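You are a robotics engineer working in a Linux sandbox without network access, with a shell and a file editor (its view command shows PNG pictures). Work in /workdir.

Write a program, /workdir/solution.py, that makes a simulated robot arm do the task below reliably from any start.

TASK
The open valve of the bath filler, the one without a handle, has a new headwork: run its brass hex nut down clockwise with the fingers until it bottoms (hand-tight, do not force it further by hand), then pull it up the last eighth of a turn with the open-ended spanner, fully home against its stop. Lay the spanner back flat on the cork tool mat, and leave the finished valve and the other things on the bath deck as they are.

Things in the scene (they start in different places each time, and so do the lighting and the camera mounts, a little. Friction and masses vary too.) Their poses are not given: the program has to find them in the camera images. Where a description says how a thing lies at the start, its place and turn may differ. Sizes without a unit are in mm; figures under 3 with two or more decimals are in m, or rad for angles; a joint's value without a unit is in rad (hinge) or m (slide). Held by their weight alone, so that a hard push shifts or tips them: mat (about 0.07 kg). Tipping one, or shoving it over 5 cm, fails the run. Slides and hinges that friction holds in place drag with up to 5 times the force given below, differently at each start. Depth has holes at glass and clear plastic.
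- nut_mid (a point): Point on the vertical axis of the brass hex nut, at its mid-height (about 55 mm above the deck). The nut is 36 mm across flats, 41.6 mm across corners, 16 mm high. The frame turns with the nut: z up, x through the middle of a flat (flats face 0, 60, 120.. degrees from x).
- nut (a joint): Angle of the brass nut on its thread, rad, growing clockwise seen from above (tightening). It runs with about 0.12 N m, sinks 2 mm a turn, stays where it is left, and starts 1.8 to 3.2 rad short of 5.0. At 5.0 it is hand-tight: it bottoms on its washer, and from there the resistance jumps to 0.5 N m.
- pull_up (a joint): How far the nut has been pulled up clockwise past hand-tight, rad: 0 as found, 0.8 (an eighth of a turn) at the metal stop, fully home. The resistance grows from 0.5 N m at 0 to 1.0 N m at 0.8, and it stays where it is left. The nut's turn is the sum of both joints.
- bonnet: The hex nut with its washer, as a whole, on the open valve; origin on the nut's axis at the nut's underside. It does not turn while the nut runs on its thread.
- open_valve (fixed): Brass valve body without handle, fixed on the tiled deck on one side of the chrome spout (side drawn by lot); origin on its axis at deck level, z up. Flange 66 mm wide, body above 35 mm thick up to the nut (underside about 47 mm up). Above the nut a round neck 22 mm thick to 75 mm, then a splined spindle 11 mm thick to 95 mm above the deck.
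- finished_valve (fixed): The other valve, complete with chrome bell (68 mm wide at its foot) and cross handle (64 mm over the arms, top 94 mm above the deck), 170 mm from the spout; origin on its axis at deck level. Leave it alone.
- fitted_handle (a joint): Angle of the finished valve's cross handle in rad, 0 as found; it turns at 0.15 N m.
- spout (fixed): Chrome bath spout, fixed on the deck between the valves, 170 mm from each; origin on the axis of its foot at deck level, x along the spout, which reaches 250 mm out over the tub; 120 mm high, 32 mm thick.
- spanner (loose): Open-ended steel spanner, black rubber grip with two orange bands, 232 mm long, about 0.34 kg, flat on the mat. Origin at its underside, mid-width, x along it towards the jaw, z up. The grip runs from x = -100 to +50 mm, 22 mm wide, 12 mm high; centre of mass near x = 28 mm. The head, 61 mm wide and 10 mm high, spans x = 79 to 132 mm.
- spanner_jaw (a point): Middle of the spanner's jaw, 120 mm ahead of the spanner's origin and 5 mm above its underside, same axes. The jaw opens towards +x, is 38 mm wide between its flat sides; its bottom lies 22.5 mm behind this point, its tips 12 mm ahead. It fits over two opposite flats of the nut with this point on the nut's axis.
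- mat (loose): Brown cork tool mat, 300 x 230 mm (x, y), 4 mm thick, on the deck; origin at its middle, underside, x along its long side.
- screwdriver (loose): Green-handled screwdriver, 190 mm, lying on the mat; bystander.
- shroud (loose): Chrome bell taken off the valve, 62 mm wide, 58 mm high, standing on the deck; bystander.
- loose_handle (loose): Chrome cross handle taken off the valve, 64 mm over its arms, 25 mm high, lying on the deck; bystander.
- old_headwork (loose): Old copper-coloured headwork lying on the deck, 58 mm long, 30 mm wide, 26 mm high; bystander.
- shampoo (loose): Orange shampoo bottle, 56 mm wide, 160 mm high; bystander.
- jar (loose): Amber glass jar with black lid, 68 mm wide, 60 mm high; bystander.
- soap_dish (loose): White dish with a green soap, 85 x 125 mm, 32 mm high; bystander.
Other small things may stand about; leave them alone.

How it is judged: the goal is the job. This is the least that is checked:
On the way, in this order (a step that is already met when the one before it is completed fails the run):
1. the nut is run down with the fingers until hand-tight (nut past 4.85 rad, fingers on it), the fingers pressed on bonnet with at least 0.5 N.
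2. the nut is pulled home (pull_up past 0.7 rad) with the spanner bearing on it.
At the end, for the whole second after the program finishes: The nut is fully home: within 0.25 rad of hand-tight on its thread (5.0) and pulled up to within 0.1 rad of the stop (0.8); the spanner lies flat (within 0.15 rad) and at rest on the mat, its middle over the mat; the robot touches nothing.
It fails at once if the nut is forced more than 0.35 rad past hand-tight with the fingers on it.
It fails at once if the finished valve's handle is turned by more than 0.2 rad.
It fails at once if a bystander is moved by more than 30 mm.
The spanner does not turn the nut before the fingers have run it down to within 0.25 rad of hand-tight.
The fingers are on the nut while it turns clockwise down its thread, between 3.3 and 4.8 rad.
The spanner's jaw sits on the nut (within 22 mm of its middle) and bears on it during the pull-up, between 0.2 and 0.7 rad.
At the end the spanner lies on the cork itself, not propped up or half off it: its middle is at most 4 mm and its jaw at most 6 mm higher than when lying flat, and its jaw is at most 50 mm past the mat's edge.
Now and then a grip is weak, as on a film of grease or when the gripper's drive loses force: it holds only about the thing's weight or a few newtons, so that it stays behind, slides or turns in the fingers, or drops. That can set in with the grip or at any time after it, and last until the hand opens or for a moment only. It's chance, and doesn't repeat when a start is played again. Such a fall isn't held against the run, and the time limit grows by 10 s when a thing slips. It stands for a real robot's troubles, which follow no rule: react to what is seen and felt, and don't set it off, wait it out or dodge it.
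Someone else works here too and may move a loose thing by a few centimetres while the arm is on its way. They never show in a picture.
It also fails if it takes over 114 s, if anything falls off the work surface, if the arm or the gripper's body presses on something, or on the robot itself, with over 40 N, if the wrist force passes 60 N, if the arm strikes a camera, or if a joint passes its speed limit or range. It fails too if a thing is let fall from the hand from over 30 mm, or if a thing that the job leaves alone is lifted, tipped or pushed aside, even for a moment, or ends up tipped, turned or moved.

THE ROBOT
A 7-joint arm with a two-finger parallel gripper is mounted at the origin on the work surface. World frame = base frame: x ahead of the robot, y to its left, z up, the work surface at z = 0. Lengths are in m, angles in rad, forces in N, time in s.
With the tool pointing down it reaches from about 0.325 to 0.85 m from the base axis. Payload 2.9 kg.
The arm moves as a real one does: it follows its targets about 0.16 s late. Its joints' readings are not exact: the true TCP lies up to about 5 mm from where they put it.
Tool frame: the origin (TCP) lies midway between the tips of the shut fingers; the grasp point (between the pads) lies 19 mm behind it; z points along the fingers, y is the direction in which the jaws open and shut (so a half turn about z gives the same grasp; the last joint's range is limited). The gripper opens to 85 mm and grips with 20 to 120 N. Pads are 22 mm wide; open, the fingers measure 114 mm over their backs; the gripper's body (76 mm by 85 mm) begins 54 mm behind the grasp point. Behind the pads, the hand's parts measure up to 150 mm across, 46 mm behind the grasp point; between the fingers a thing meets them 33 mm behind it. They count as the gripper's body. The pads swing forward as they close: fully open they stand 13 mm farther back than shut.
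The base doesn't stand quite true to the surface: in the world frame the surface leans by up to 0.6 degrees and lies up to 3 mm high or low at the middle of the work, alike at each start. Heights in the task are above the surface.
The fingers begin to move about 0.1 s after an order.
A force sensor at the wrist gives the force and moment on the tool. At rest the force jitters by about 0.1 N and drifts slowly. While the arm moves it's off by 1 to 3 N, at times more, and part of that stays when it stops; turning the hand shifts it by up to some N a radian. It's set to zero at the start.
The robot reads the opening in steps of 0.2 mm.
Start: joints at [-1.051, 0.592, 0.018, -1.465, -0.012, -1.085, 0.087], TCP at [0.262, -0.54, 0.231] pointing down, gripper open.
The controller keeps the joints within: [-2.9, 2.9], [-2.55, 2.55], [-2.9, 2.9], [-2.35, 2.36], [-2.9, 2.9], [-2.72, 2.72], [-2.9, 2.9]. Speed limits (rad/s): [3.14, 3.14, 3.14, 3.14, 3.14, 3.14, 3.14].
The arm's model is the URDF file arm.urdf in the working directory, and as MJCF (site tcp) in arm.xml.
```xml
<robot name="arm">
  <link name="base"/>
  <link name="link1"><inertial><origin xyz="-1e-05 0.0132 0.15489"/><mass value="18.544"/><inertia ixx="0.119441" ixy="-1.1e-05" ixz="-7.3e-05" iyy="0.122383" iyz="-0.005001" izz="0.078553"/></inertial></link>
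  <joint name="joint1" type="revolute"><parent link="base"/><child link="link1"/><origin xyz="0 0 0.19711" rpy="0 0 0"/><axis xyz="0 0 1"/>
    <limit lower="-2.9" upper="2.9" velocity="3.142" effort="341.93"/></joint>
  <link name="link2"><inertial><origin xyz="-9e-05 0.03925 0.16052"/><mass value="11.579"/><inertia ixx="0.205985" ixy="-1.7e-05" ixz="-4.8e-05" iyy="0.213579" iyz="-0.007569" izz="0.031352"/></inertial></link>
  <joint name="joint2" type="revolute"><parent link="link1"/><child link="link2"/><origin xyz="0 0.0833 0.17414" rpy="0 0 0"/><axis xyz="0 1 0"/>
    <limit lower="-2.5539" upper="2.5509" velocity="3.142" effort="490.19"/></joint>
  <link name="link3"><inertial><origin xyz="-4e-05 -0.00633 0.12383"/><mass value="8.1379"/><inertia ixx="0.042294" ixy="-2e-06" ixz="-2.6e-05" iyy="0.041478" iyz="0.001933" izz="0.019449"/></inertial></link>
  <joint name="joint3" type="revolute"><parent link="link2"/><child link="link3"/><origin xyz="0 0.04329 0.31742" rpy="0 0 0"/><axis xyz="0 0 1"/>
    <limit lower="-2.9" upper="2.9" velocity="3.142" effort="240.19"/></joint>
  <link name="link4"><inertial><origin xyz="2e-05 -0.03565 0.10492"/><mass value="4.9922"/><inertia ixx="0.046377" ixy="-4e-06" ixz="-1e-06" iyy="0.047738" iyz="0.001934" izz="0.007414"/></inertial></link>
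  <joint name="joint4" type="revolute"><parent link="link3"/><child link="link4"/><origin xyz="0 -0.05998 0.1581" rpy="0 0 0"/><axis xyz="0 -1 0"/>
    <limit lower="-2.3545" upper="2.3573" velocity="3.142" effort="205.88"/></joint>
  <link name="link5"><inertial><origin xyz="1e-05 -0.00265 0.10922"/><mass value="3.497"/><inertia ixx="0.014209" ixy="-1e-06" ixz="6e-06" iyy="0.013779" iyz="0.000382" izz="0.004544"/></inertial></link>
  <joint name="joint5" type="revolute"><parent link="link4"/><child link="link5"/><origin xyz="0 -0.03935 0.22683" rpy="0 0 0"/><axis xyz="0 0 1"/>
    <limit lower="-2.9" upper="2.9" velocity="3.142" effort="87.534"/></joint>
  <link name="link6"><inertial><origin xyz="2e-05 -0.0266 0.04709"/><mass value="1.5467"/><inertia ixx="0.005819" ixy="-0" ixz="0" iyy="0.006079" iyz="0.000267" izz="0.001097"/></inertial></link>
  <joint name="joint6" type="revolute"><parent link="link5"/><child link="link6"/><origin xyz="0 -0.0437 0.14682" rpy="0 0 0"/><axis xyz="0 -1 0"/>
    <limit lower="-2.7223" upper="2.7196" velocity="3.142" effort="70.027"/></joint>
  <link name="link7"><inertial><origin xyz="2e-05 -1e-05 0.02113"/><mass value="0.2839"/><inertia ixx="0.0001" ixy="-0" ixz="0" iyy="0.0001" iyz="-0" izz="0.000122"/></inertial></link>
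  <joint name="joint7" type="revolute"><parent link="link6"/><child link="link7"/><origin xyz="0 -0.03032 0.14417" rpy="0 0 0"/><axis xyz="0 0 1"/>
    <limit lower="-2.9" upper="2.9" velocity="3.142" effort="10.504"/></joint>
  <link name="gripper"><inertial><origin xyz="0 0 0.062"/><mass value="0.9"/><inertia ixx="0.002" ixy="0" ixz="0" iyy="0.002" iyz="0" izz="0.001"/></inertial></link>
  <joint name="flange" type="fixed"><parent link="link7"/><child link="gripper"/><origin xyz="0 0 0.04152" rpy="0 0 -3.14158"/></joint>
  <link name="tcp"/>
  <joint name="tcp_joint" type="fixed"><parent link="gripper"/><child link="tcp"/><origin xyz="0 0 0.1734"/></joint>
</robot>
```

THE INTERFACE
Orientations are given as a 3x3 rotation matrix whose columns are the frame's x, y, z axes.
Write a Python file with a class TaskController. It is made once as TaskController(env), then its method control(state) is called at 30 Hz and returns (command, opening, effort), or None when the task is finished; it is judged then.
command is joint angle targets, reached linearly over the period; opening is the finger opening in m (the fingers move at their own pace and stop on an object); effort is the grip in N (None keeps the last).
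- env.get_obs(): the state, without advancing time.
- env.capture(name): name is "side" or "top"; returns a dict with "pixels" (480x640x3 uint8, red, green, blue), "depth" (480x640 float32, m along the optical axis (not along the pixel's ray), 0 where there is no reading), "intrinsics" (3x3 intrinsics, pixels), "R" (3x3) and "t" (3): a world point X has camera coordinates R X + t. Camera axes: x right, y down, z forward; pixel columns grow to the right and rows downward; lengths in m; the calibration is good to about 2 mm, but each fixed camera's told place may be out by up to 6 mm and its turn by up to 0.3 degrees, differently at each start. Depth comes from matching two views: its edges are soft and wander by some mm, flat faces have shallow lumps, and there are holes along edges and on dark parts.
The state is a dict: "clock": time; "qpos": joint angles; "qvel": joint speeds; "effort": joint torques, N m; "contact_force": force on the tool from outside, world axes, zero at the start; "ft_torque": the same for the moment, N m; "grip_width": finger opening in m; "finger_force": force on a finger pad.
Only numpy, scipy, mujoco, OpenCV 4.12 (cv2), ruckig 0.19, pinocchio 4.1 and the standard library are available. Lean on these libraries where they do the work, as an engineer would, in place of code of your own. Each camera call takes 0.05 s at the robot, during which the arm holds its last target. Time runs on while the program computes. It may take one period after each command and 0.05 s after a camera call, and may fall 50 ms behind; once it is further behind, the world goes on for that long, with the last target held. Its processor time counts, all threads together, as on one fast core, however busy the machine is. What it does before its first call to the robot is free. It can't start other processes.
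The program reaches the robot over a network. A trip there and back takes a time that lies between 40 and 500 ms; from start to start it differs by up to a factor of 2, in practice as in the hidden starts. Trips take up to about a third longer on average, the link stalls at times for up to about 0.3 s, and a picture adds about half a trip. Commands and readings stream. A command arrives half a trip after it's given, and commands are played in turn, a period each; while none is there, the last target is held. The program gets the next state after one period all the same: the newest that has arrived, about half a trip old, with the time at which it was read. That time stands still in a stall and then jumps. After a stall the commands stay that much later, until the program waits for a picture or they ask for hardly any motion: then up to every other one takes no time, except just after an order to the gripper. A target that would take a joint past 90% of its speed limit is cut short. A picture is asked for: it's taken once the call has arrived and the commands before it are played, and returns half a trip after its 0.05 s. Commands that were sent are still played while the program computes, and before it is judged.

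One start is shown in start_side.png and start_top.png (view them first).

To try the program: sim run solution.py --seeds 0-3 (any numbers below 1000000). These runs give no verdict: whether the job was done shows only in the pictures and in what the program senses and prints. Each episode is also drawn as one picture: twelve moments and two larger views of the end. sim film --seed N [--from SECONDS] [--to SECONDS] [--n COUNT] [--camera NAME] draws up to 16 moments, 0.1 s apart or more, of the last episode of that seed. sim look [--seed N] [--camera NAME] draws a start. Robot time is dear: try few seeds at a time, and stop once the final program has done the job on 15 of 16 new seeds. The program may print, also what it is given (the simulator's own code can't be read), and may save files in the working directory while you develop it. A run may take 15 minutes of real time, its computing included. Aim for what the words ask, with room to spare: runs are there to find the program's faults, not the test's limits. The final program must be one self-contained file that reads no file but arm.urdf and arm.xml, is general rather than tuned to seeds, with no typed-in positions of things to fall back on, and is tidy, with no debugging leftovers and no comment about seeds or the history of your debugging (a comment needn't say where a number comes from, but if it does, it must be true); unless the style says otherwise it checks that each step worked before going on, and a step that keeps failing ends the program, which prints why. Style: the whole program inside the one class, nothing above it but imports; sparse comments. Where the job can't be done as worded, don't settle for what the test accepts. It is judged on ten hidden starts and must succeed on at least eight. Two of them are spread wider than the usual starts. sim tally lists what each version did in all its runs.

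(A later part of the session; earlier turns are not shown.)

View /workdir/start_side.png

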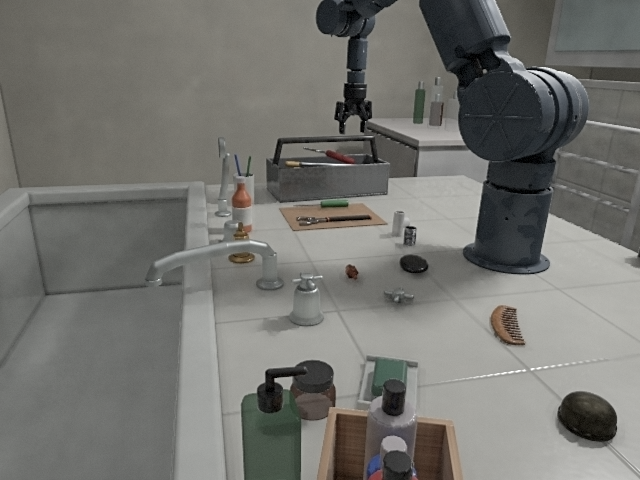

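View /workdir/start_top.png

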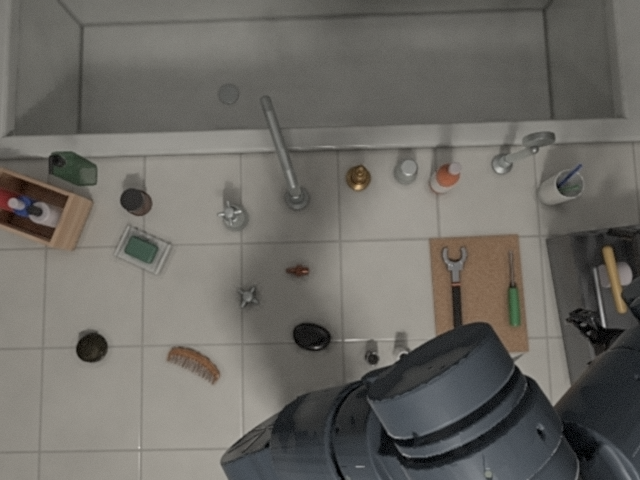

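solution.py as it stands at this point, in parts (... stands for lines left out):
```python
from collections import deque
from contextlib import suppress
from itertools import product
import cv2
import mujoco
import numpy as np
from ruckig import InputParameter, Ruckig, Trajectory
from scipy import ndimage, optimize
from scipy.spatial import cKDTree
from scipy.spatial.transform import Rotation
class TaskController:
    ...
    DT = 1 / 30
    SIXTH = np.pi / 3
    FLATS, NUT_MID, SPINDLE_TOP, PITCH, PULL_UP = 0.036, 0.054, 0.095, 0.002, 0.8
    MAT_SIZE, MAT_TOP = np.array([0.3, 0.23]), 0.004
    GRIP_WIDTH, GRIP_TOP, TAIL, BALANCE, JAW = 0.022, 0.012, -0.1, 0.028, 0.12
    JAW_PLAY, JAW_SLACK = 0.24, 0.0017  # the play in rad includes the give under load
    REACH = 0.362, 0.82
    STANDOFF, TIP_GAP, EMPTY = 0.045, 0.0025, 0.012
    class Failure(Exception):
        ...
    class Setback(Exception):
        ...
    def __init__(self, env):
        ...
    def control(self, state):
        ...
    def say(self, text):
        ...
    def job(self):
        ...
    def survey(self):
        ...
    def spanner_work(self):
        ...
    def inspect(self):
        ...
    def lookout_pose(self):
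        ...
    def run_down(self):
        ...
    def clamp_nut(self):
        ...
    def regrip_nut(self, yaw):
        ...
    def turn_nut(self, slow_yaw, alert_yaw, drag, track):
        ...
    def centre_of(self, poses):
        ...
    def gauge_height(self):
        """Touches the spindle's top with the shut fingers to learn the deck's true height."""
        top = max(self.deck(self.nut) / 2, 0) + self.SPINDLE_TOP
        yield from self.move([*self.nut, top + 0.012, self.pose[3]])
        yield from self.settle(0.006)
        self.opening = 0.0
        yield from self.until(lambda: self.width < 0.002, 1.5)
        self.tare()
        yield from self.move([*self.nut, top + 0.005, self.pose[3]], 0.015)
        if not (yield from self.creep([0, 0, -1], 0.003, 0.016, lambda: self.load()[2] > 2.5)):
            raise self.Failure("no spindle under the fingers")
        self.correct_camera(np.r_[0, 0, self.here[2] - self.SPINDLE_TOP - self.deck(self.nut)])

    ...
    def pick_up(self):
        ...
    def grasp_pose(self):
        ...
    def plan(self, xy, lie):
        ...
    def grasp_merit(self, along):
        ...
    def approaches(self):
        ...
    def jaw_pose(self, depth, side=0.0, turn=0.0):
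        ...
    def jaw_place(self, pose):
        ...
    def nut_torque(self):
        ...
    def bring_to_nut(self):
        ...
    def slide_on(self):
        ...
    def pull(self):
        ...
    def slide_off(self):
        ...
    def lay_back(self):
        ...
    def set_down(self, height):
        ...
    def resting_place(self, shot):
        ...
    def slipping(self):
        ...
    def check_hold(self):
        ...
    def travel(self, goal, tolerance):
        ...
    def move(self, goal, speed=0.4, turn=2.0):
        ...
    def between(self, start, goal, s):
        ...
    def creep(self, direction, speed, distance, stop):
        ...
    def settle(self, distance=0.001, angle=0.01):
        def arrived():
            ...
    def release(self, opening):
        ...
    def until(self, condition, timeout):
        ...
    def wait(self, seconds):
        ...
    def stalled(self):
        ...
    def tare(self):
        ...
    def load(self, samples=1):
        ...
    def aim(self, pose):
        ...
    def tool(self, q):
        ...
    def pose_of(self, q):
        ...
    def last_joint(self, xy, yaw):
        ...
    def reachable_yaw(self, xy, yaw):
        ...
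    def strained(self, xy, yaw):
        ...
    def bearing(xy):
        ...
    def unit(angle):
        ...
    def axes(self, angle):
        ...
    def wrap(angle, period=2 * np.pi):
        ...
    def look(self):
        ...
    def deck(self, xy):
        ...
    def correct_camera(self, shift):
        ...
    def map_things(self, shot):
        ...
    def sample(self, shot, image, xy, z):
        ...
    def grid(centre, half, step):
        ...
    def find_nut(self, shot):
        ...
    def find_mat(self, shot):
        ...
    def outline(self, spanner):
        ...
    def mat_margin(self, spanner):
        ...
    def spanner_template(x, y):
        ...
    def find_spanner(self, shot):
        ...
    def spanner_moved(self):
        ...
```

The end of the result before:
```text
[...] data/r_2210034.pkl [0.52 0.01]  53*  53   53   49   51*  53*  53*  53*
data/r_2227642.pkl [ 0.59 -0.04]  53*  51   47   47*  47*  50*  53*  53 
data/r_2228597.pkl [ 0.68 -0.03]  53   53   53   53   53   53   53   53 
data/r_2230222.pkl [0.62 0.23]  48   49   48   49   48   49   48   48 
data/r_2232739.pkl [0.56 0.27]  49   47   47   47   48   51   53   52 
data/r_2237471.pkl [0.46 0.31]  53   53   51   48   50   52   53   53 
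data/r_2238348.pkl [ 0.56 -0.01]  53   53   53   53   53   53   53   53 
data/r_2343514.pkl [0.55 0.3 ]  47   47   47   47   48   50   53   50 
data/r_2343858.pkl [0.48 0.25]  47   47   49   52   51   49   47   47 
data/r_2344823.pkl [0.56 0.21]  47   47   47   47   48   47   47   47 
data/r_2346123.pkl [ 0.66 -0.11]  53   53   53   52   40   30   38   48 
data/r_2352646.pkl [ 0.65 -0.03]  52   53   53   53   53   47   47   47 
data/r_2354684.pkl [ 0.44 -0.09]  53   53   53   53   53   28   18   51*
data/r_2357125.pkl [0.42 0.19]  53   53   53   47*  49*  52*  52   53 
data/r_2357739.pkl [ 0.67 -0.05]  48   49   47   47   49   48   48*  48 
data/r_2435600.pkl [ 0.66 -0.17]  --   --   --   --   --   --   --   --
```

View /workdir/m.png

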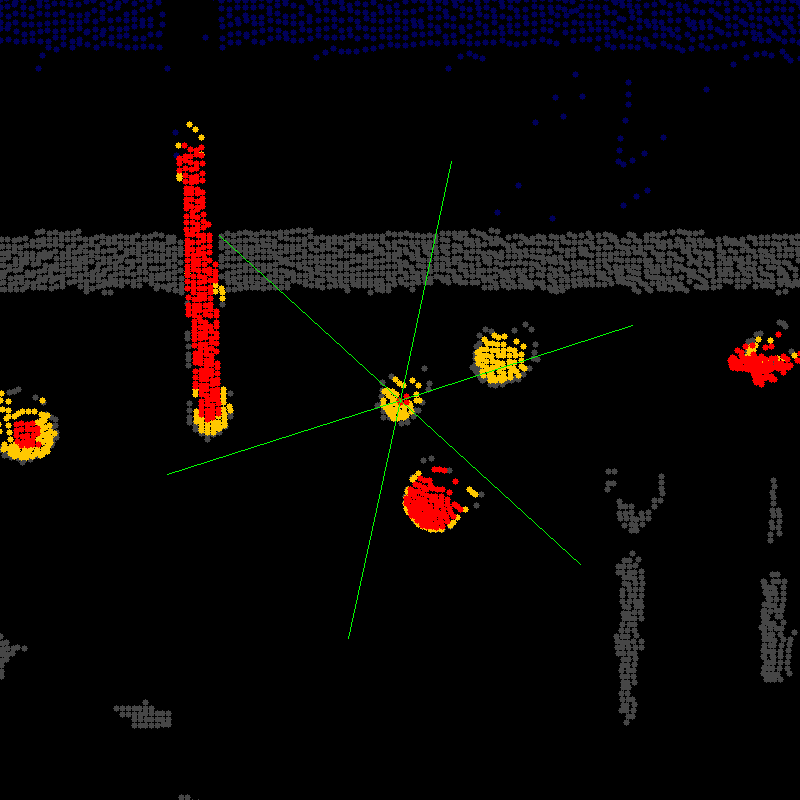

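```bash
cd /workdir && cat show.py; python3 - <<'E'
import pickle,numpy as np
log,_=pickle.load(open('data/r_2435600.pkl','rb'))
for r in log[90::9]:
    s=r[1]; print(f"{s['clock']:5.1f} {r[0]:32s}",np.round(s['contact_force'],1),np.round(s['ft_torque'],2),round(s['grip_width']*1e3,1),(r[3]*[1e3,1e3,1e3,1]).round(2))
E
for s in $(seq 200 223); do sim look --seed $s --camera top; done > looks.txt; cat looks.txt | head -3
python3 - <<'E'
import cv2,numpy as np
fs=[l.split()[-1] for l in open('/workdir/looks.txt')]
ims=[cv2.imread(f)[90:400,100:540] for f in fs]
cv2.imwrite('/workdir/m.png',np.vstack([np.hstack(ims[i:i+4]) for i in range(0,24,4)]))
E
```

View /workdir/m.png

```text
import pickle,sys,numpy as np
np.set_printoptions(precision=1,suppress=True,linewidth=200,floatmode='fixed')
log,_=pickle.load(open(sys.argv[1],'rb')); n=int(sys.argv[2])
if n==0:
    import itertools
    for k,g in itertools.groupby(log,lambda r:'/'.join(r[0].split('/')[:2])):
        g=list(g); F=np.array([r[1]['contact_force'] for r in g]); print(f"{g[0][1]['clock']:.1f} {k} {len(g)/30:.1f}s maxF {np.linalg.norm(F,axis=1).max():.0f}")
    sys.exit()
a,b=map(float,sys.argv[3:5])
for i,(tag,s,p,h,o,e) in enumerate(log):
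    if i%n==0 and a<=s['clock']<=b:
        y=h[3];R=np.array([[np.cos(y),np.sin(y),0],[-np.sin(y),np.cos(y),0],[0,0,1]])
        print(f"{s['clock']:.2f} {tag[-18:]}",h[:3]*1e3,f"{h[3]:.3f} e",R@(h-p)[:3]*1e3,f"{h[3]-p[3]:.3f} F",R@s['contact_force'],f"Tz {s['ft_torque'][2]:.2f} w{s['grip_width']*1e3:.1f} ff{s['finger_force']:.0f}")
  3.8 run_down/travel/move             [-0.2  0.5  1.4] [-0.02 -0.02  0.01] 70.1 [ 5.6497e+02 -3.5258e+02  2.1044e+02  2.0000e-01]
  4.0 run_down/travel/move             [-0.6  0.1 -0.3] [ 0.11 -0.04  0.  ] 70.1 [ 6.4534e+02 -2.1803e+02  1.9876e+02  5.9000e-01]
  4.3 run_down/travel/move             [-1.4  0.1  0.1] [ 0.03  0.   -0.01] 70.1 [ 662.8  -174.34  193.66    0.72]
  4.6 run_down/travel/move             [-1.1 -0.9  2. ] [-0.01 -0.04  0.01] 70.1 [ 666.02 -173.41  177.25    0.72]
  5.0 run_down/move                    [-1.6  0.5 -0.9] [-0.  0. -0.] 70.1 [ 662.   -171.77  119.89    0.73]
  5.2 run_down/move                    [-1.8 -0.6  0.1] [ 0.01  0.05 -0.  ] 70.1 [ 663.5  -170.99  114.47    0.73]
  5.5 run_down/move                    [-1.3 -0.1  0.3] [ 0.02  0.02 -0.01] 70.1 [ 662.8  -170.64   93.78    0.73]
  5.8 run_down/move                    [-1.7 -0.7  0.7] [-0.    0.   -0.01] 70.1 [ 663.1  -170.87   71.76    0.73]
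  6.2 run_down/settle                  [-1.7 -0.4 -0.2] [-0.    0.01 -0.  ] 70.1 [ 661.88 -170.29   50.73    0.73]
  6.5 run_down/clamp_nut               [-1.7 -0.4  0.7] [-0.02 -0.   -0.  ] 70.1 [ 662.74 -170.88   50.74    0.73]
  6.8 run_down/clamp_nut               [-1.7 -0.3  0.2] [-0.    0.04 -0.02] 64.5 [ 662.65 -170.93   50.66    0.73]
  7.0 run_down/clamp_nut               [-1.5 -0.4  0.5] [-0.01  0.01 -0.01] 57.7 [ 662.71 -170.93   50.73    0.73]
  7.3 run_down/clamp_nut               [-1.6 -0.3  0.4] [-0.01  0.02 -0.01] 50.1 [ 662.68 -170.93   50.69    0.73]
  7.6 run_down/clamp_nut/move          [-6.3  3.7  6.3] [ 0.8   1.13 -0.04] 42.8 [ 661.75 -170.96   50.85    0.73]
  8.0 run_down/clamp_nut/wait          [ 0.5 -0.5  0.7] [ 0.02 -0.15 -0.01] 44.8 [ 662.1  -171.31   50.43    0.73]
  8.2 run_down/clamp_nut/wait          [-1.7 -0.9  0.2] [-0.04  0.04 -0.01] 45.6 [ 656.72 -171.21   46.88    0.72]
  8.5 run_down/clamp_nut               [-1.7 -0.5  0.4] [ 0.    0.02 -0.02] 45.6 [ 659.53 -169.19   51.07    0.73]
  8.8 run_down/clamp_nut               [-1.8 -0.4  0.2] [-0.01  0.03 -0.  ] 39.2 [ 659.63 -168.86   51.17    0.73]
  9.2 run_down/clamp_nut               [-3.7  0.6  3.5] [ 0.29  0.46 -0.15] 35.3 [ 659.47 -168.66   51.33    0.73]
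  9.4 run_down/release                 [-3.7  0.2  4.1] [ 0.14  0.47 -0.11] 35.3 [ 659.47 -168.64   51.31    0.73]
  9.7 run_down/release                 [-1.5 -0.4  0.1] [-0.01 -0.02 -0.02] 38.9 [ 659.64 -168.51   51.18    0.73]
 10.0 run_down/move                    [-1.5 -0.2  0.1] [ 0.    0.02 -0.01] 70.1 [ 659.64 -168.35   51.08    0.73]
 10.3 run_down/move                    [-2.  -0.4  0.5] [0. 0. 0.] 70.1 [ 659.62 -168.45   51.08    0.73]
 10.7 run_down/move                    [-1.9 -0.8  0.1] [-0.01  0.02 -0.03] 70.1 [ 659.67 -168.39   51.11    0.93]
 10.9 run_down/move                    [-1.5 -1.2 -0.1] [-0.02  0.02 -0.01] 70.1 [ 659.65 -168.42   51.1     1.36]
 11.2 run_down/settle                  [-1.9 -1.6  0.3] [-0.01  0.01 -0.02] 70.1 [ 659.66 -168.4    51.1     1.71]
 11.6 run_down/clamp_nut               [-1.5 -1.5  0.3] [-0.01  0.01 -0.03] 70.1 [ 659.65 -168.42   51.1     1.77]
 11.8 run_down/clamp_nut               [-1.5 -1.6  0.5] [-0.02  0.01 -0.02] 66.8 [ 658.75 -168.24   50.66    1.77]
 12.1 run_down/clamp_nut               [-1.8 -1.6  0.3] [-0.02  0.02 -0.02] 59.2 [ 659.24 -168.33   51.8     1.77]
 12.4 run_down/clamp_nut               [-1.4 -1.3  0.3] [-0.01  0.03 -0.03] 53.8 [ 659.26 -168.34   51.82    1.77]
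 12.8 run_down/clamp_nut               [-1.6 -1.5  0.5] [-0.01  0.02 -0.02] 47.1 [ 659.59 -167.36   51.62    1.78]
 13.0 run_down/clamp_nut/move          [-14.8  -1.7  12.2] [-0.11  3.01 -0.18] 40.3 [ 657.24 -168.23   51.76    1.77]
 13.3 run_down/clamp_nut/wait          [-2.2 -4.4  1.4] [-0.6   0.42  0.  ] 45.1 [ 659.44 -167.87   51.54    1.78]
 13.6 run_down/clamp_nut/settle        [-1.4 -1.6  0.5] [-0.02  0.02 -0.05] 45.9 [ 657.32 -167.87   52.51    1.78]
 13.9 run_down/clamp_nut               [-1.6 -1.4  0.3] [-0.02  0.02 -0.04] 45.9 [ 655.95 -169.18   51.96    1.77]
 14.2 run_down/clamp_nut               [-1.5 -1.5  0.5] [ 0.    0.01 -0.04] 38.9 [ 655.8  -169.15   51.89    1.77]
 14.6 run_down/clamp_nut               [-5.3 -1.2  5.1] [ 0.02  0.83 -0.16] 35.3 [ 655.14 -169.34   52.01    1.77]
 14.8 run_down/regrip_nut/release      [-5.  -1.3  5.5] [-0.02  0.84 -0.15] 35.3 [ 655.14 -169.33   52.      1.77]
 15.1 run_down/regrip_nut/move         [-1.3 -1.7  0.2] [-0.    0.02 -0.02] 47.0 [ 655.59 -169.1    51.73    1.77]
 15.4 run_down/regrip_nut/settle       [-1.6 -1.6  0.3] [-0.01  0.01 -0.03] 47.0 [ 655.28 -170.42   51.83    1.77]
 15.8 run_down/regrip_nut/settle       [-1.6 -1.5  0.3] [-0.02  0.02 -0.01] 47.0 [ 655.01 -171.49   51.81    1.77]
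 16.1 run_down/regrip_nut/clamp_nut    [-1.6 -1.3  0.5] [-0.01  0.02 -0.02] 47.0 [ 656.18 -171.68   50.7     1.77]
 16.4 run_down/regrip_nut/clamp_nut    [-1.8 -1.3  0.2] [-0.02  0.03 -0.03] 41.7 [ 656.64 -171.78   50.85    1.77]
 16.6 run_down/regrip_nut/clamp_nut    [-3.2 -2.8  2.6] [-0.3   0.36 -0.14] 35.3 [ 655.61 -171.95   51.12    1.77]
 16.9 run_down/turn_nut                [-3.3 -2.6  3.8] [-0.22  0.4  -0.13] 35.3 [ 655.61 -171.96   51.08    1.77]
 17.2 run_down/turn_nut                [-3.4 -2.1  3.3] [-0.18  0.38  0.1 ] 35.3 [ 655.6  -171.97   51.07    1.73]
 17.6 run_down/turn_nut                [-3.4 -1.8  3.1] [-0.23  0.38  0.12] 35.3 [ 655.57 -171.95   51.02    1.5 ]
 17.9 run_down/turn_nut                [-3.2 -2.4  2.4] [-0.26  0.37  0.14] 35.3 [ 655.53 -171.94   50.96    1.23]
 18.1 run_down/turn_nut                [-3.4 -2.2  0.9] [-0.25  0.35  0.11] 35.3 [ 655.5  -171.92   50.9     0.97]
 18.4 run_down/turn_nut                [-3.  -1.4  0.2] [-0.24  0.31  0.12] 35.3 [ 655.49 -171.88   50.85    0.69]
 18.7 run_down/turn_nut                [-2.3 -1.2 -0.2] [-0.23  0.27  0.14] 35.3 [ 6.5546e+02 -1.7185e+02  5.0790e+01  4.3000e-01]
 19.0 run_down/turn_nut                [-2.2 -1.7 -1.3] [-0.23  0.25  0.13] 35.3 [ 6.5546e+02 -1.7183e+02  5.0760e+01  2.4000e-01]
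 19.4 run_down/turn_nut                [-1.3  0.3 -1.8] [0.13 0.1  0.12] 35.3 [ 6.5543e+02 -1.7186e+02  5.0750e+01  1.6000e-01]
 19.6 run_down/turn_nut                [-1.7  1.5  4.5] [0.41 0.15 0.13] 35.3 [ 6.5544e+02 -1.7188e+02  5.0510e+01  1.0000e-01]
 19.9 run_down/turn_nut                [-1.8  1.9  4.8] [0.44 0.14 0.13] 35.3 [ 6.5544e+02 -1.7187e+02  5.0480e+01  4.0000e-02]
 20.2 run_down/turn_nut                [-1.5  1.7  5.1] [0.46 0.13 0.14] 35.3 [ 6.5544e+02 -1.7187e+02  5.0470e+01 -2.0000e-02]
 20.6 run_down/turn_nut                [-1.3  2.   4.8] [0.45 0.1  0.12] 35.3 [ 6.5544e+02 -1.7186e+02  5.0450e+01 -8.0000e-02]
 20.8 run_down/turn_nut                [-1.4  1.8  4.4] [0.46 0.09 0.13] 35.3 [ 6.5544e+02 -1.7186e+02  5.0440e+01 -1.4000e-01]
 21.1 run_down/turn_nut                [-1.2  1.9  4. ] [0.45 0.07 0.13] 35.3 [ 6.5544e+02 -1.7185e+02  5.0430e+01 -2.0000e-01]
 21.4 run_down/turn_nut                [-1.   2.3  4. ] [0.47 0.06 0.12] 35.3 [ 6.5544e+02 -1.7185e+02  5.0430e+01 -2.6000e-01]
 21.8 run_down/turn_nut                [-1.2  3.3  3.6] [0.77 0.05 0.13] 35.3 [ 6.5545e+02 -1.7187e+02  5.0410e+01 -3.1000e-01]
 22.0 run_down/turn_nut                [-1.2  3.   3.6] [0.75 0.04 0.14] 35.3 [ 6.5546e+02 -1.7185e+02  5.0400e+01 -3.7000e-01]
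 22.4 run_down/turn_nut                [-0.9  3.5  3.2] [0.76 0.01 0.14] 35.3 [ 6.5546e+02 -1.7185e+02  5.0390e+01 -4.3000e-01]
 22.6 run_down/turn_nut                [-1.   3.4  3.1] [ 0.77 -0.    0.15] 35.3 [ 6.5546e+02 -1.7185e+02  5.0380e+01 -4.9000e-01]
 22.9 run_down/turn_nut                [-0.4  3.3  3.2] [ 0.76 -0.01  0.14] 35.3 [ 6.5546e+02 -1.7184e+02  5.0370e+01 -5.5000e-01]
 23.2 run_down/turn_nut                [-2.3  5.7  4.4] [1.24 0.42 0.13] 35.3 [ 6.5552e+02 -1.7190e+02  5.0300e+01 -6.1000e-01]
 23.6 run_down/turn_nut                [-2.1  5.8  3.7] [1.32 0.35 0.15] 35.3 [ 655.51 -171.9    50.3    -0.67]
 23.8 run_down/turn_nut                [-2.2  5.9  3.4] [1.35 0.34 0.12] 35.3 [ 655.52 -171.88   50.28   -0.73]
 24.1 run_down/turn_nut                [-1.7  6.1  3.7] [1.34 0.32 0.14] 35.3 [ 655.54 -171.89   50.28   -0.79]
 24.4 run_down/turn_nut                [-1.5  6.2  3.4] [1.33 0.27 0.15] 35.3 [ 655.53 -171.89   50.27   -0.85]
 24.8 run_down/turn_nut                [-1.4  5.7  3. ] [1.33 0.27 0.14] 35.3 [ 655.54 -171.89   50.26   -0.91]
 25.0 run_down/turn_nut                [-1.5  5.6  2.5] [1.3  0.24 0.13] 35.3 [ 655.54 -171.88   50.23   -0.97]
 25.3 run_down/turn_nut                [-1.4  5.7  2.6] [1.31 0.23 0.14] 35.3 [ 655.55 -171.87   50.23   -1.02]
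 25.6 run_down/turn_nut                [-1.1  5.8  2.3] [1.29 0.19 0.13] 35.3 [ 655.55 -171.88   50.22   -1.09]
 25.9 run_down/turn_nut                [-1.1  5.6  1.9] [1.3  0.2  0.13] 35.3 [ 655.56 -171.87   50.21   -1.15]
 26.2 run_down/settle                  [-0.7  5.3  1.9] [1.26 0.22 0.53] 35.3 [ 655.56 -171.87   50.2    -1.2 ]
 26.6 run_down/release                 [-1.   5.4  2. ] [1.26 0.2  0.56] 35.3 [ 655.57 -171.87   50.21   -1.25]
 26.9 run_down/release                 [-0.5 -1.   0.7] [-0.06  0.03 -0.  ] 49.8 [ 655.37 -173.8    50.51   -1.26]
 27.1 gauge_height/move                [0.1 0.  0.4] [ 0.03 -0.01 -0.01] 60.0 [ 655.57 -173.03   50.43   -1.26]
 27.4 gauge_height/move                [-0.8 -0.8 -2.8] [0.01 0.07 0.01] 60.0 [ 652.13 -172.75   56.83   -1.26]
 27.7 gauge_height                     [ 0.3 -0.3  1.5] [-0.   -0.01  0.01] 60.0 [ 658.43 -174.87  111.55   -1.26]
 28.1 gauge_height                     [ 0.2 -0.2  0. ] [-0.    0.03  0.  ] 43.1 [ 655.45 -173.54  110.63   -1.26]
 28.4 gauge_height/move                [ 0.1 -0.4  0.7] [-0.02  0.    0.  ] 0.3 [ 655.73 -173.43  111.09   -1.26]
 28.6 gauge_height/move                [ 0.1 -0.2  0.7] [-0.03  0.02 -0.01] 0.0 [ 655.94 -172.16  110.61   -1.26]
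 28.9 gauge_height/creep               [-0.  -0.1  0.5] [ 0.01 -0.02  0.01] 0.0 [ 654.38 -171.59  106.17   -1.26]
 29.2 gauge_height/creep               [ 0.1 -0.4  0.3] [-0.    0.01  0.01] 0.0 [ 656.15 -172.01  102.96   -1.26]
 29.6 gauge_height/creep               [ 0.1 -0.2  0.3] [-0.01  0.01  0.  ] 0.0 [ 657.47 -172.18  102.45   -1.26]
 29.8 gauge_height/creep               [ 0.  -0.4  0.6] [0.   0.01 0.01] 0.0 [ 655.76 -171.86  100.42   -1.26]
 30.1 gauge_height/creep               [ 0.2 -0.4  0.4] [-0.02 -0.   -0.02] 0.0 [ 655.56 -171.78   99.35   -1.26]
 30.4 gauge_height/creep               [ 0.3 -0.4  0.6] [-0.01 -0.01 -0.01] 0.0 [ 655.51 -171.77   98.39   -1.26]
 30.8 gauge_height/creep               [-0.1 -0.4  0.6] [ 0.01 -0.01  0.  ] 0.0 [ 655.5  -171.74   97.48   -1.26]
 30.9 gauge_height/creep               [ 0.  -0.3  0.5] [ 0.01  0.01 -0.01] 0.0 [ 655.5  -171.73   96.92   -1.26]
 31.3 gauge_height/creep               [-0.  -0.4  0.6] [ 0.   -0.    0.01] 0.0 [ 655.51 -172.26   95.95   -1.26]
 31.6 gauge_height/creep               [-0.2 -0.2  0.4] [-0.01  0.02  0.01] 0.0 [ 655.56 -171.87   94.97   -1.26]
 31.9 gauge_height/creep               [ 0.  -0.   1.8] [0.03 0.09 0.  ] 0.0 [ 655.72 -171.29   94.2    -1.26]
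picture: /workdir/pics/look_9.png
picture: /workdir/pics/look_10.png
picture: /workdir/pics/look_11.png
```

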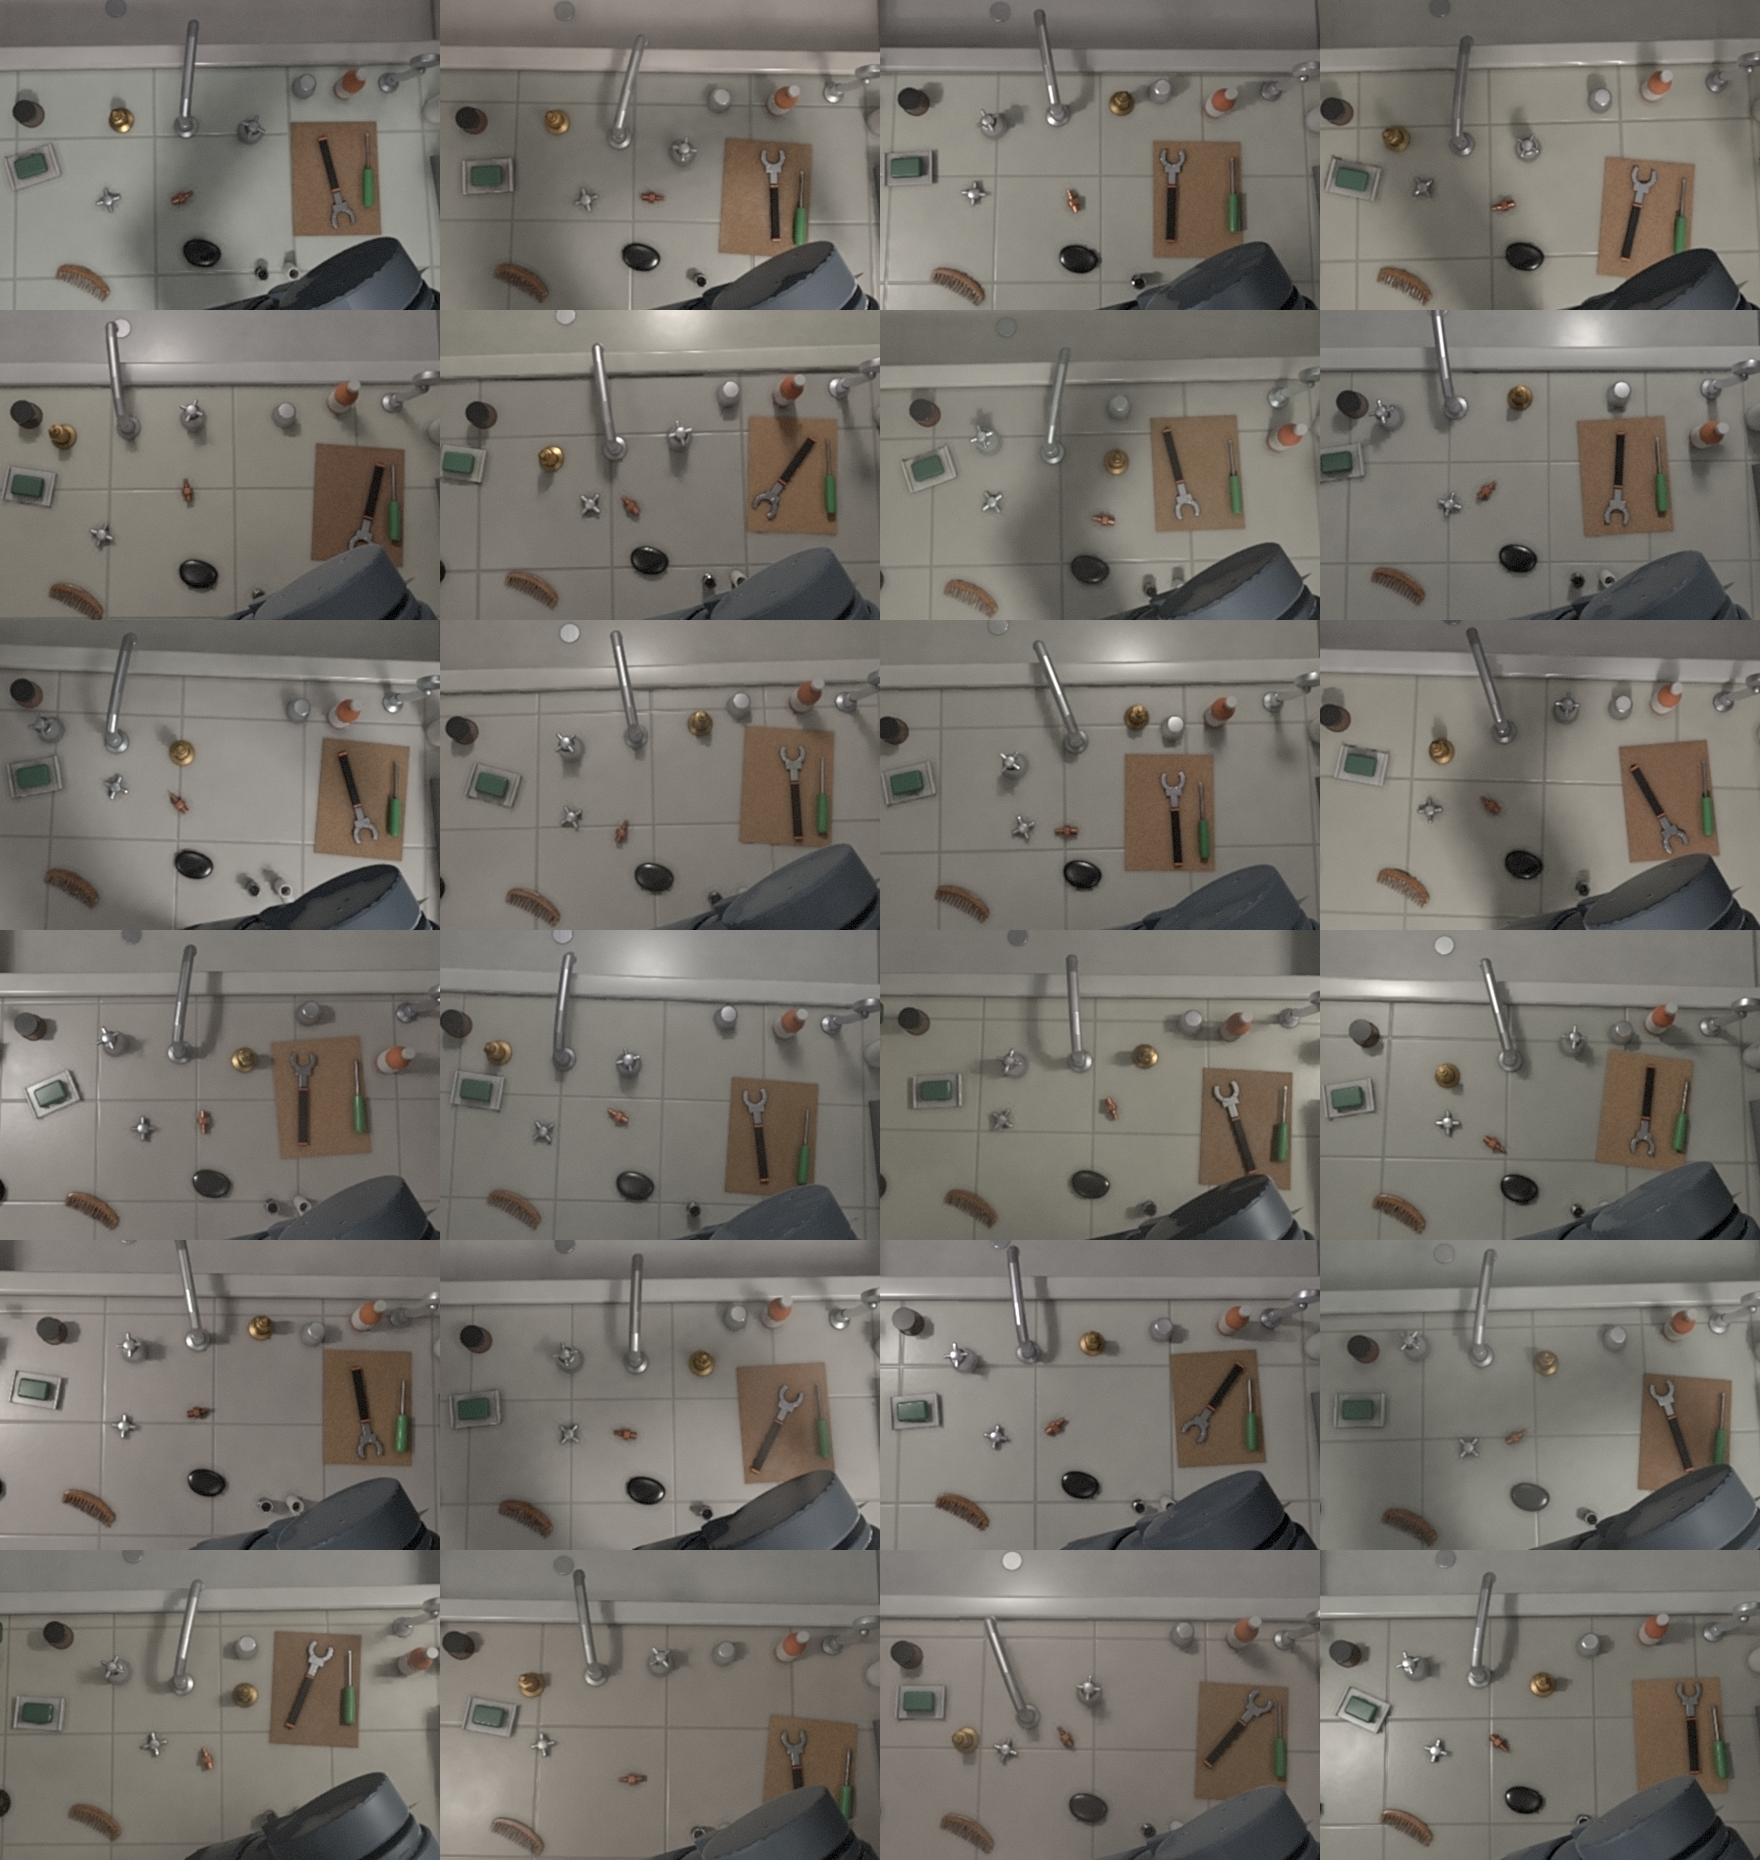

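```bash
cd /workdir && cat > w.py <<'E'
import pickle,glob,numpy as np,cv2,time,sys
from solution import *
class Env:
    def capture(s,n): return dict(s.c)
log,(shots,sides)=pickle.load(open(sys.argv[1],'rb'))
e=Env();e.c=shots[0][1];T=TaskController(e);T.here=log[40][3];list(T.survey())
T.flat=[r[3][3] for r in log if r[0]=='run_down/release'][-1]-np.pi/2
xy,height=T.things;others = (np.linalg.norm(xy - T.nut, axis=1) > 0.042)
middle,tall=(cKDTree(xy[others&p]) for p in (height>.039,height>.085))
print(np.degrees(T.wrap(T.flat+np.pi/2+np.pi+np.arange(6)*np.pi/3)).round())
for a in range(180,-180,-4):
    b=T.unit(np.radians(a));o=[]
    for out in (0,.045):
        sh=T.nut+b*(out+np.linspace(.05,.213,12))[:,None];h=T.nut+b*(out+.092)
        o+=[middle.query(sh)[0].min()-.014,middle.query(h)[0]-.04,tall.query(h)[0]-.075]
    print(a,(np.array(o)*1e3).round(), 'S' if min(o[:3])>0 else '', 'E' if min(o)>0 else '')
E
python3 w.py data/r_2435600.pkl
```

```text
[ 108.  168. -132.  -72.  -12.   48.]
180 [ -9. -35. -69.  -9. -10. -43.]  
176 [ -2. -28. -62.  -2.  -4. -37.]  
172 [  4. -22. -56.   4.   3. -31.]  
168 [ 10. -15. -50.  11.   9. -26.]  
164 [ 15.  -9. -44.  17.  15. -19.]  
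160 [ 21.  -3. -38.  24.  22. -12.]  
156 [ 25.   3. -32.  30.  28.  -6.]  
152 [ 30.   9. -25.  36.  34.   1.]  
148 [ 34.  15. -19.  42.  41.   7.]  
144 [ 37.  21. -14.  48.  47.  14.]  
140 [40. 27. -8. 54. 54. 20.]  
136 [44. 32. -2. 60. 59. 26.]  
132 [47. 38.  4. 65. 49. 26.] S E
128 [51. 43.  9. 65. 39. 16.] S E
124 [54. 47. 15. 56. 30.  6.] S E
120 [45. 42. 15. 45. 20. -3.] S 
116 [ 34.  37.  11.  34.  11. -12.] S 
112 [ 22.  32.   6.  22.   2. -22.] S 
108 [ 10.  28.   3.  10.  -6. -30.] S 
104 [ -2.  25.  -0.  -2. -13. -38.]  
100 [-12.  23.  -2. -13. -17. -44.]  
96 [-13.  21.  -3. -13. -23. -48.]  
92 [-13.  21.  -3. -13. -24. -48.]  
88 [-13.  22.  -3. -13. -21. -48.]  
84 [-13.  23.  -2. -13. -17. -47.]  
80 [-12.  26.  -1. -12. -12. -46.]  
76 [-11.  30.   0. -12.  -8. -43.]  
72 [-13.  34.   2. -13.  -6. -41.]  
68 [-12.  38.   4. -12.  -2. -37.]  
64 [-13.  42.   7. -13.   2. -33.]  
60 [-13.  45.  10. -13.   7. -28.]  
56 [-12.  49.  14. -13.   9. -23.]  
52 [-10.  52.  17. -14.  13. -17.]  
48 [ -1.  56.  22. -13.  18. -10.]  
44 [ 10.  59.  26. -12.  25.  -4.] S 
40 [21. 63. 31. -2. 32.  3.] S 
36 [35. 67. 36. 13. 40. 10.] S E
32 [49. 72. 42. 28. 49. 18.] S E
28 [64. 77. 47. 43. 58. 27.] S E
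24 [76. 75. 53. 60. 67. 36.] S E
20 [73. 70. 59. 77. 77. 45.] S E
16 [70. 65. 65. 94. 86. 54.] S E
12 [66. 61. 72. 89. 91. 63.] S E
8 [63. 56. 78. 83. 85. 73.] S E
4 [59. 50. 84. 78. 78. 82.] S E
0 [56. 45. 83. 72. 72. 92.] S E
-4 [ 52.  39.  81.  66.  65. 101.] S E
-8 [ 49.  33.  80.  60.  59. 111.] S E
-12 [ 46.  27.  78.  54.  52. 120.] S E
-16 [ 41.  21.  76.  48.  46. 119.] S E
-20 [ 37.  15.  74.  41.  39. 117.] S E
-24 [ 32.   8.  72.  35.  33. 114.] S E
-28 [ 28.   2.  69.  29.  26. 111.] S E
-32 [ 22.  -4.  67.  22.  19. 107.]  
-36 [ 16. -11.  63.  16.  13. 104.]  
-40 [  9. -17.  60.   9.   7. 100.]  
-44 [  3. -23.  57.   3.   2.  96.]  
-48 [ -4. -30.  53.  -4.  -4.  92.]  
-52 [-10. -36.  49. -10.  -9.  88.]  
-56 [-12. -38.  45. -12. -15.  83.]  
-60 [-12. -38.  41. -12. -19.  79.]  
-64 [-12. -39.  37. -11. -23.  74.]  
-68 [-12. -38.  33. -12. -24.  69.]  
-72 [-13. -39.  28. -12. -20.  64.]  
-76 [-13. -38.  24. -13. -18.  59.]  
-80 [-12. -38.  19. -12. -16.  54.]  
-84 [ -6. -32.  14.  -6. -12.  48.]  
-88 [  1. -25.  10.   1.  -6.  42.]  
-92 [  6. -19.   5.   7.   1.  36.]  
-96 [ 12. -13.  -0.  14.   7.  30.]  
-100 [18. -6. -6. 20. 14. 23.]  
-104 [ 23.   0. -11.  27.  22.  17.]  
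-108 [ 28.   6. -16.  33.  29.  11.]  
-112 [ 30.  11. -22.  38.  28.   5.]  
-116 [ 25.   5. -29.  31.  21.  -0.]  
-120 [ 21.  -1. -35.  25.  14.  -6.]  
-124 [ 16.  -8. -41.  18.   7. -12.]  
-128 [ 11. -14. -47.  11.   0. -20.]  
-132 [  4. -20. -53.   4.  -5. -27.]  
-136 [ -3. -26. -59.  -3. -10. -34.]  
-140 [-11. -30. -65. -11. -12. -41.]  
-144 [ -9. -36. -71.  -9. -16. -46.]  
-148 [ -9. -35. -70.  -8. -18. -49.]  
-152 [-14. -37. -72. -14. -21. -52.]  
-156 [-13. -38. -73. -12. -24. -55.]  
-160 [-12. -39. -74. -12. -25. -58.]  
-164 [-13. -37. -72. -12. -25. -58.]  
-168 [-13. -39. -74. -13. -23. -55.]  
-172 [-14. -39. -74. -14. -20. -53.]  
-176 [-13. -39. -74. -12. -15. -49.]
```

```bash
cd /workdir && python3 - <<'E'
s=open('solution.py').read()
a="""        self.correct_camera(np.r_[0, 0, self.here[2] - self.SPINDLE_TOP - self.deck(self.nut)])
"""
s=s.replace(a,a+"        yield from self.move(self.pose + [0, 0, 0.015, 0])\n")
open('solution.py','w').write(s)
E
sed -i 's/= OFF,/= SIDEWAYS,/' off.py
(cat solution.py tail.py; sed "s#SIDEWAYS#0.003#" off.py) > ex.py; sim run ex.py --seeds 30
(cat solution.py tail.py; sed "s#SIDEWAYS#-0.003#" off.py) > ex.py; sim run ex.py --seeds 204
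```

```text
seed 30: ran (113.57 s, 0.72 s of it while the program computed)
  peaks (forces smoothed over 0.04 s; joint_speed as a share of its limit): {'wrist_N': 18.68, 'joint_speed': 0.53}
  printed:
    [  1.3 s] spanner [ 0.43   -0.3508  0.0987]
    [ 25.9 s] hand-tight after 2.67 rad
    [ 26.4 s] shift [3.7 2.5 0. ] deck -0.9
    [ 30.7 s] shift [0.  0.  0.8] deck -0.1
    [ 31.1 s] ways [(-0.4, 0.047), (0.65, 0.047), (-1.45, 0.048)] -> -0.40 flip 0 awkward False lever 0.092
    [ 34.3 s] moved False
    [ 45.4 s] a tip of the jaw caught on the nut; moving right
    [ 49.0 s] jaw on the nut, 103 mm from the hand
    [ 54.4 s] setback: the jaw does not bear on the nut
    [ 66.0 s] spanner [ 0.4255 -0.3749  0.0592]
    [ 66.0 s] the nut stands -0.41 rad from where it was believed
    [ 66.0 s] seen turn past tight 0.69 believed 0.72 margin 0.024
    [ 66.0 s] CHANGED [] mat moved 0
    [ 66.0 s] ways [(-1.04, 0.047), (0.01, 0.048), (1.06, 0.048), (-2.08, 0.047)] -> 0.01 flip 0 awkward False lever 0.092
    [ 71.0 s] moved False
    [ 82.1 s] a tip of the jaw caught on the nut; moving right
    [ 87.3 s] jaw on the nut, 89 mm from the hand
    [ 94.8 s] setback: felt no stop
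    [106.0 s] spanner [ 0.4379 -0.3727  0.0557]
    [106.0 s] the nut stands -0.28 rad from where it was believed
    [106.0 s] seen turn past tight -0.05 believed 1.00 margin 0.031
    [106.0 s] CHANGED [] mat moved 1
    [106.0 s] ways [(-1.31, 0.047), (-0.26, 0.051), (0.78, 0.048), (-2.36, 0.053)] -> -0.26 flip 0 awkward False lever 0.092
    [110.8 s] moved False
    data/r_2483488.pkl
seed 30 drawn, picture: /workdir/pics/film_48_30.png
1 run
seed 204: ran (74.65 s, 0.43 s of it while the program computed)
  peaks (forces smoothed over 0.04 s; joint_speed as a share of its limit): {'wrist_N': 33.11, 'joint_speed': 0.53}
  printed:
    [  1.4 s] spanner [ 0.445  -0.4333  2.8649]
    [ 26.9 s] hand-tight after 2.93 rad
    [ 27.4 s] shift [-4.   6.2  0. ] deck 4.9
    [ 32.4 s] shift [ 0.   0.  -4.9] deck -0.1
    [ 32.8 s] ways [(0.4, 0.047)] -> 0.40 flip 0 awkward False lever 0.092
    [ 36.6 s] moved False
    [ 47.7 s] a tip of the jaw caught on the nut; moving left
    [ 52.8 s] jaw on the nut, 91 mm from the hand
    [ 57.0 s] at the stop with 1.3 N m, +0.10 rad from where it was expected
    [ 71.3 s] spanner [ 0.423  -0.3728  6.1978]
    [ 71.3 s] seen turn past tight 0.79 believed 0.80 margin 0.031
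    [ 71.3 s] CHANGED [([0.81, -0.31], 15)] mat moved 1
    [ 71.3 s] done: the nut is home and the spanner lies on the mat
    data/r_2492405.pkl
seed 204 drawn, picture: /workdir/pics/film_49_204.png
1 run
```

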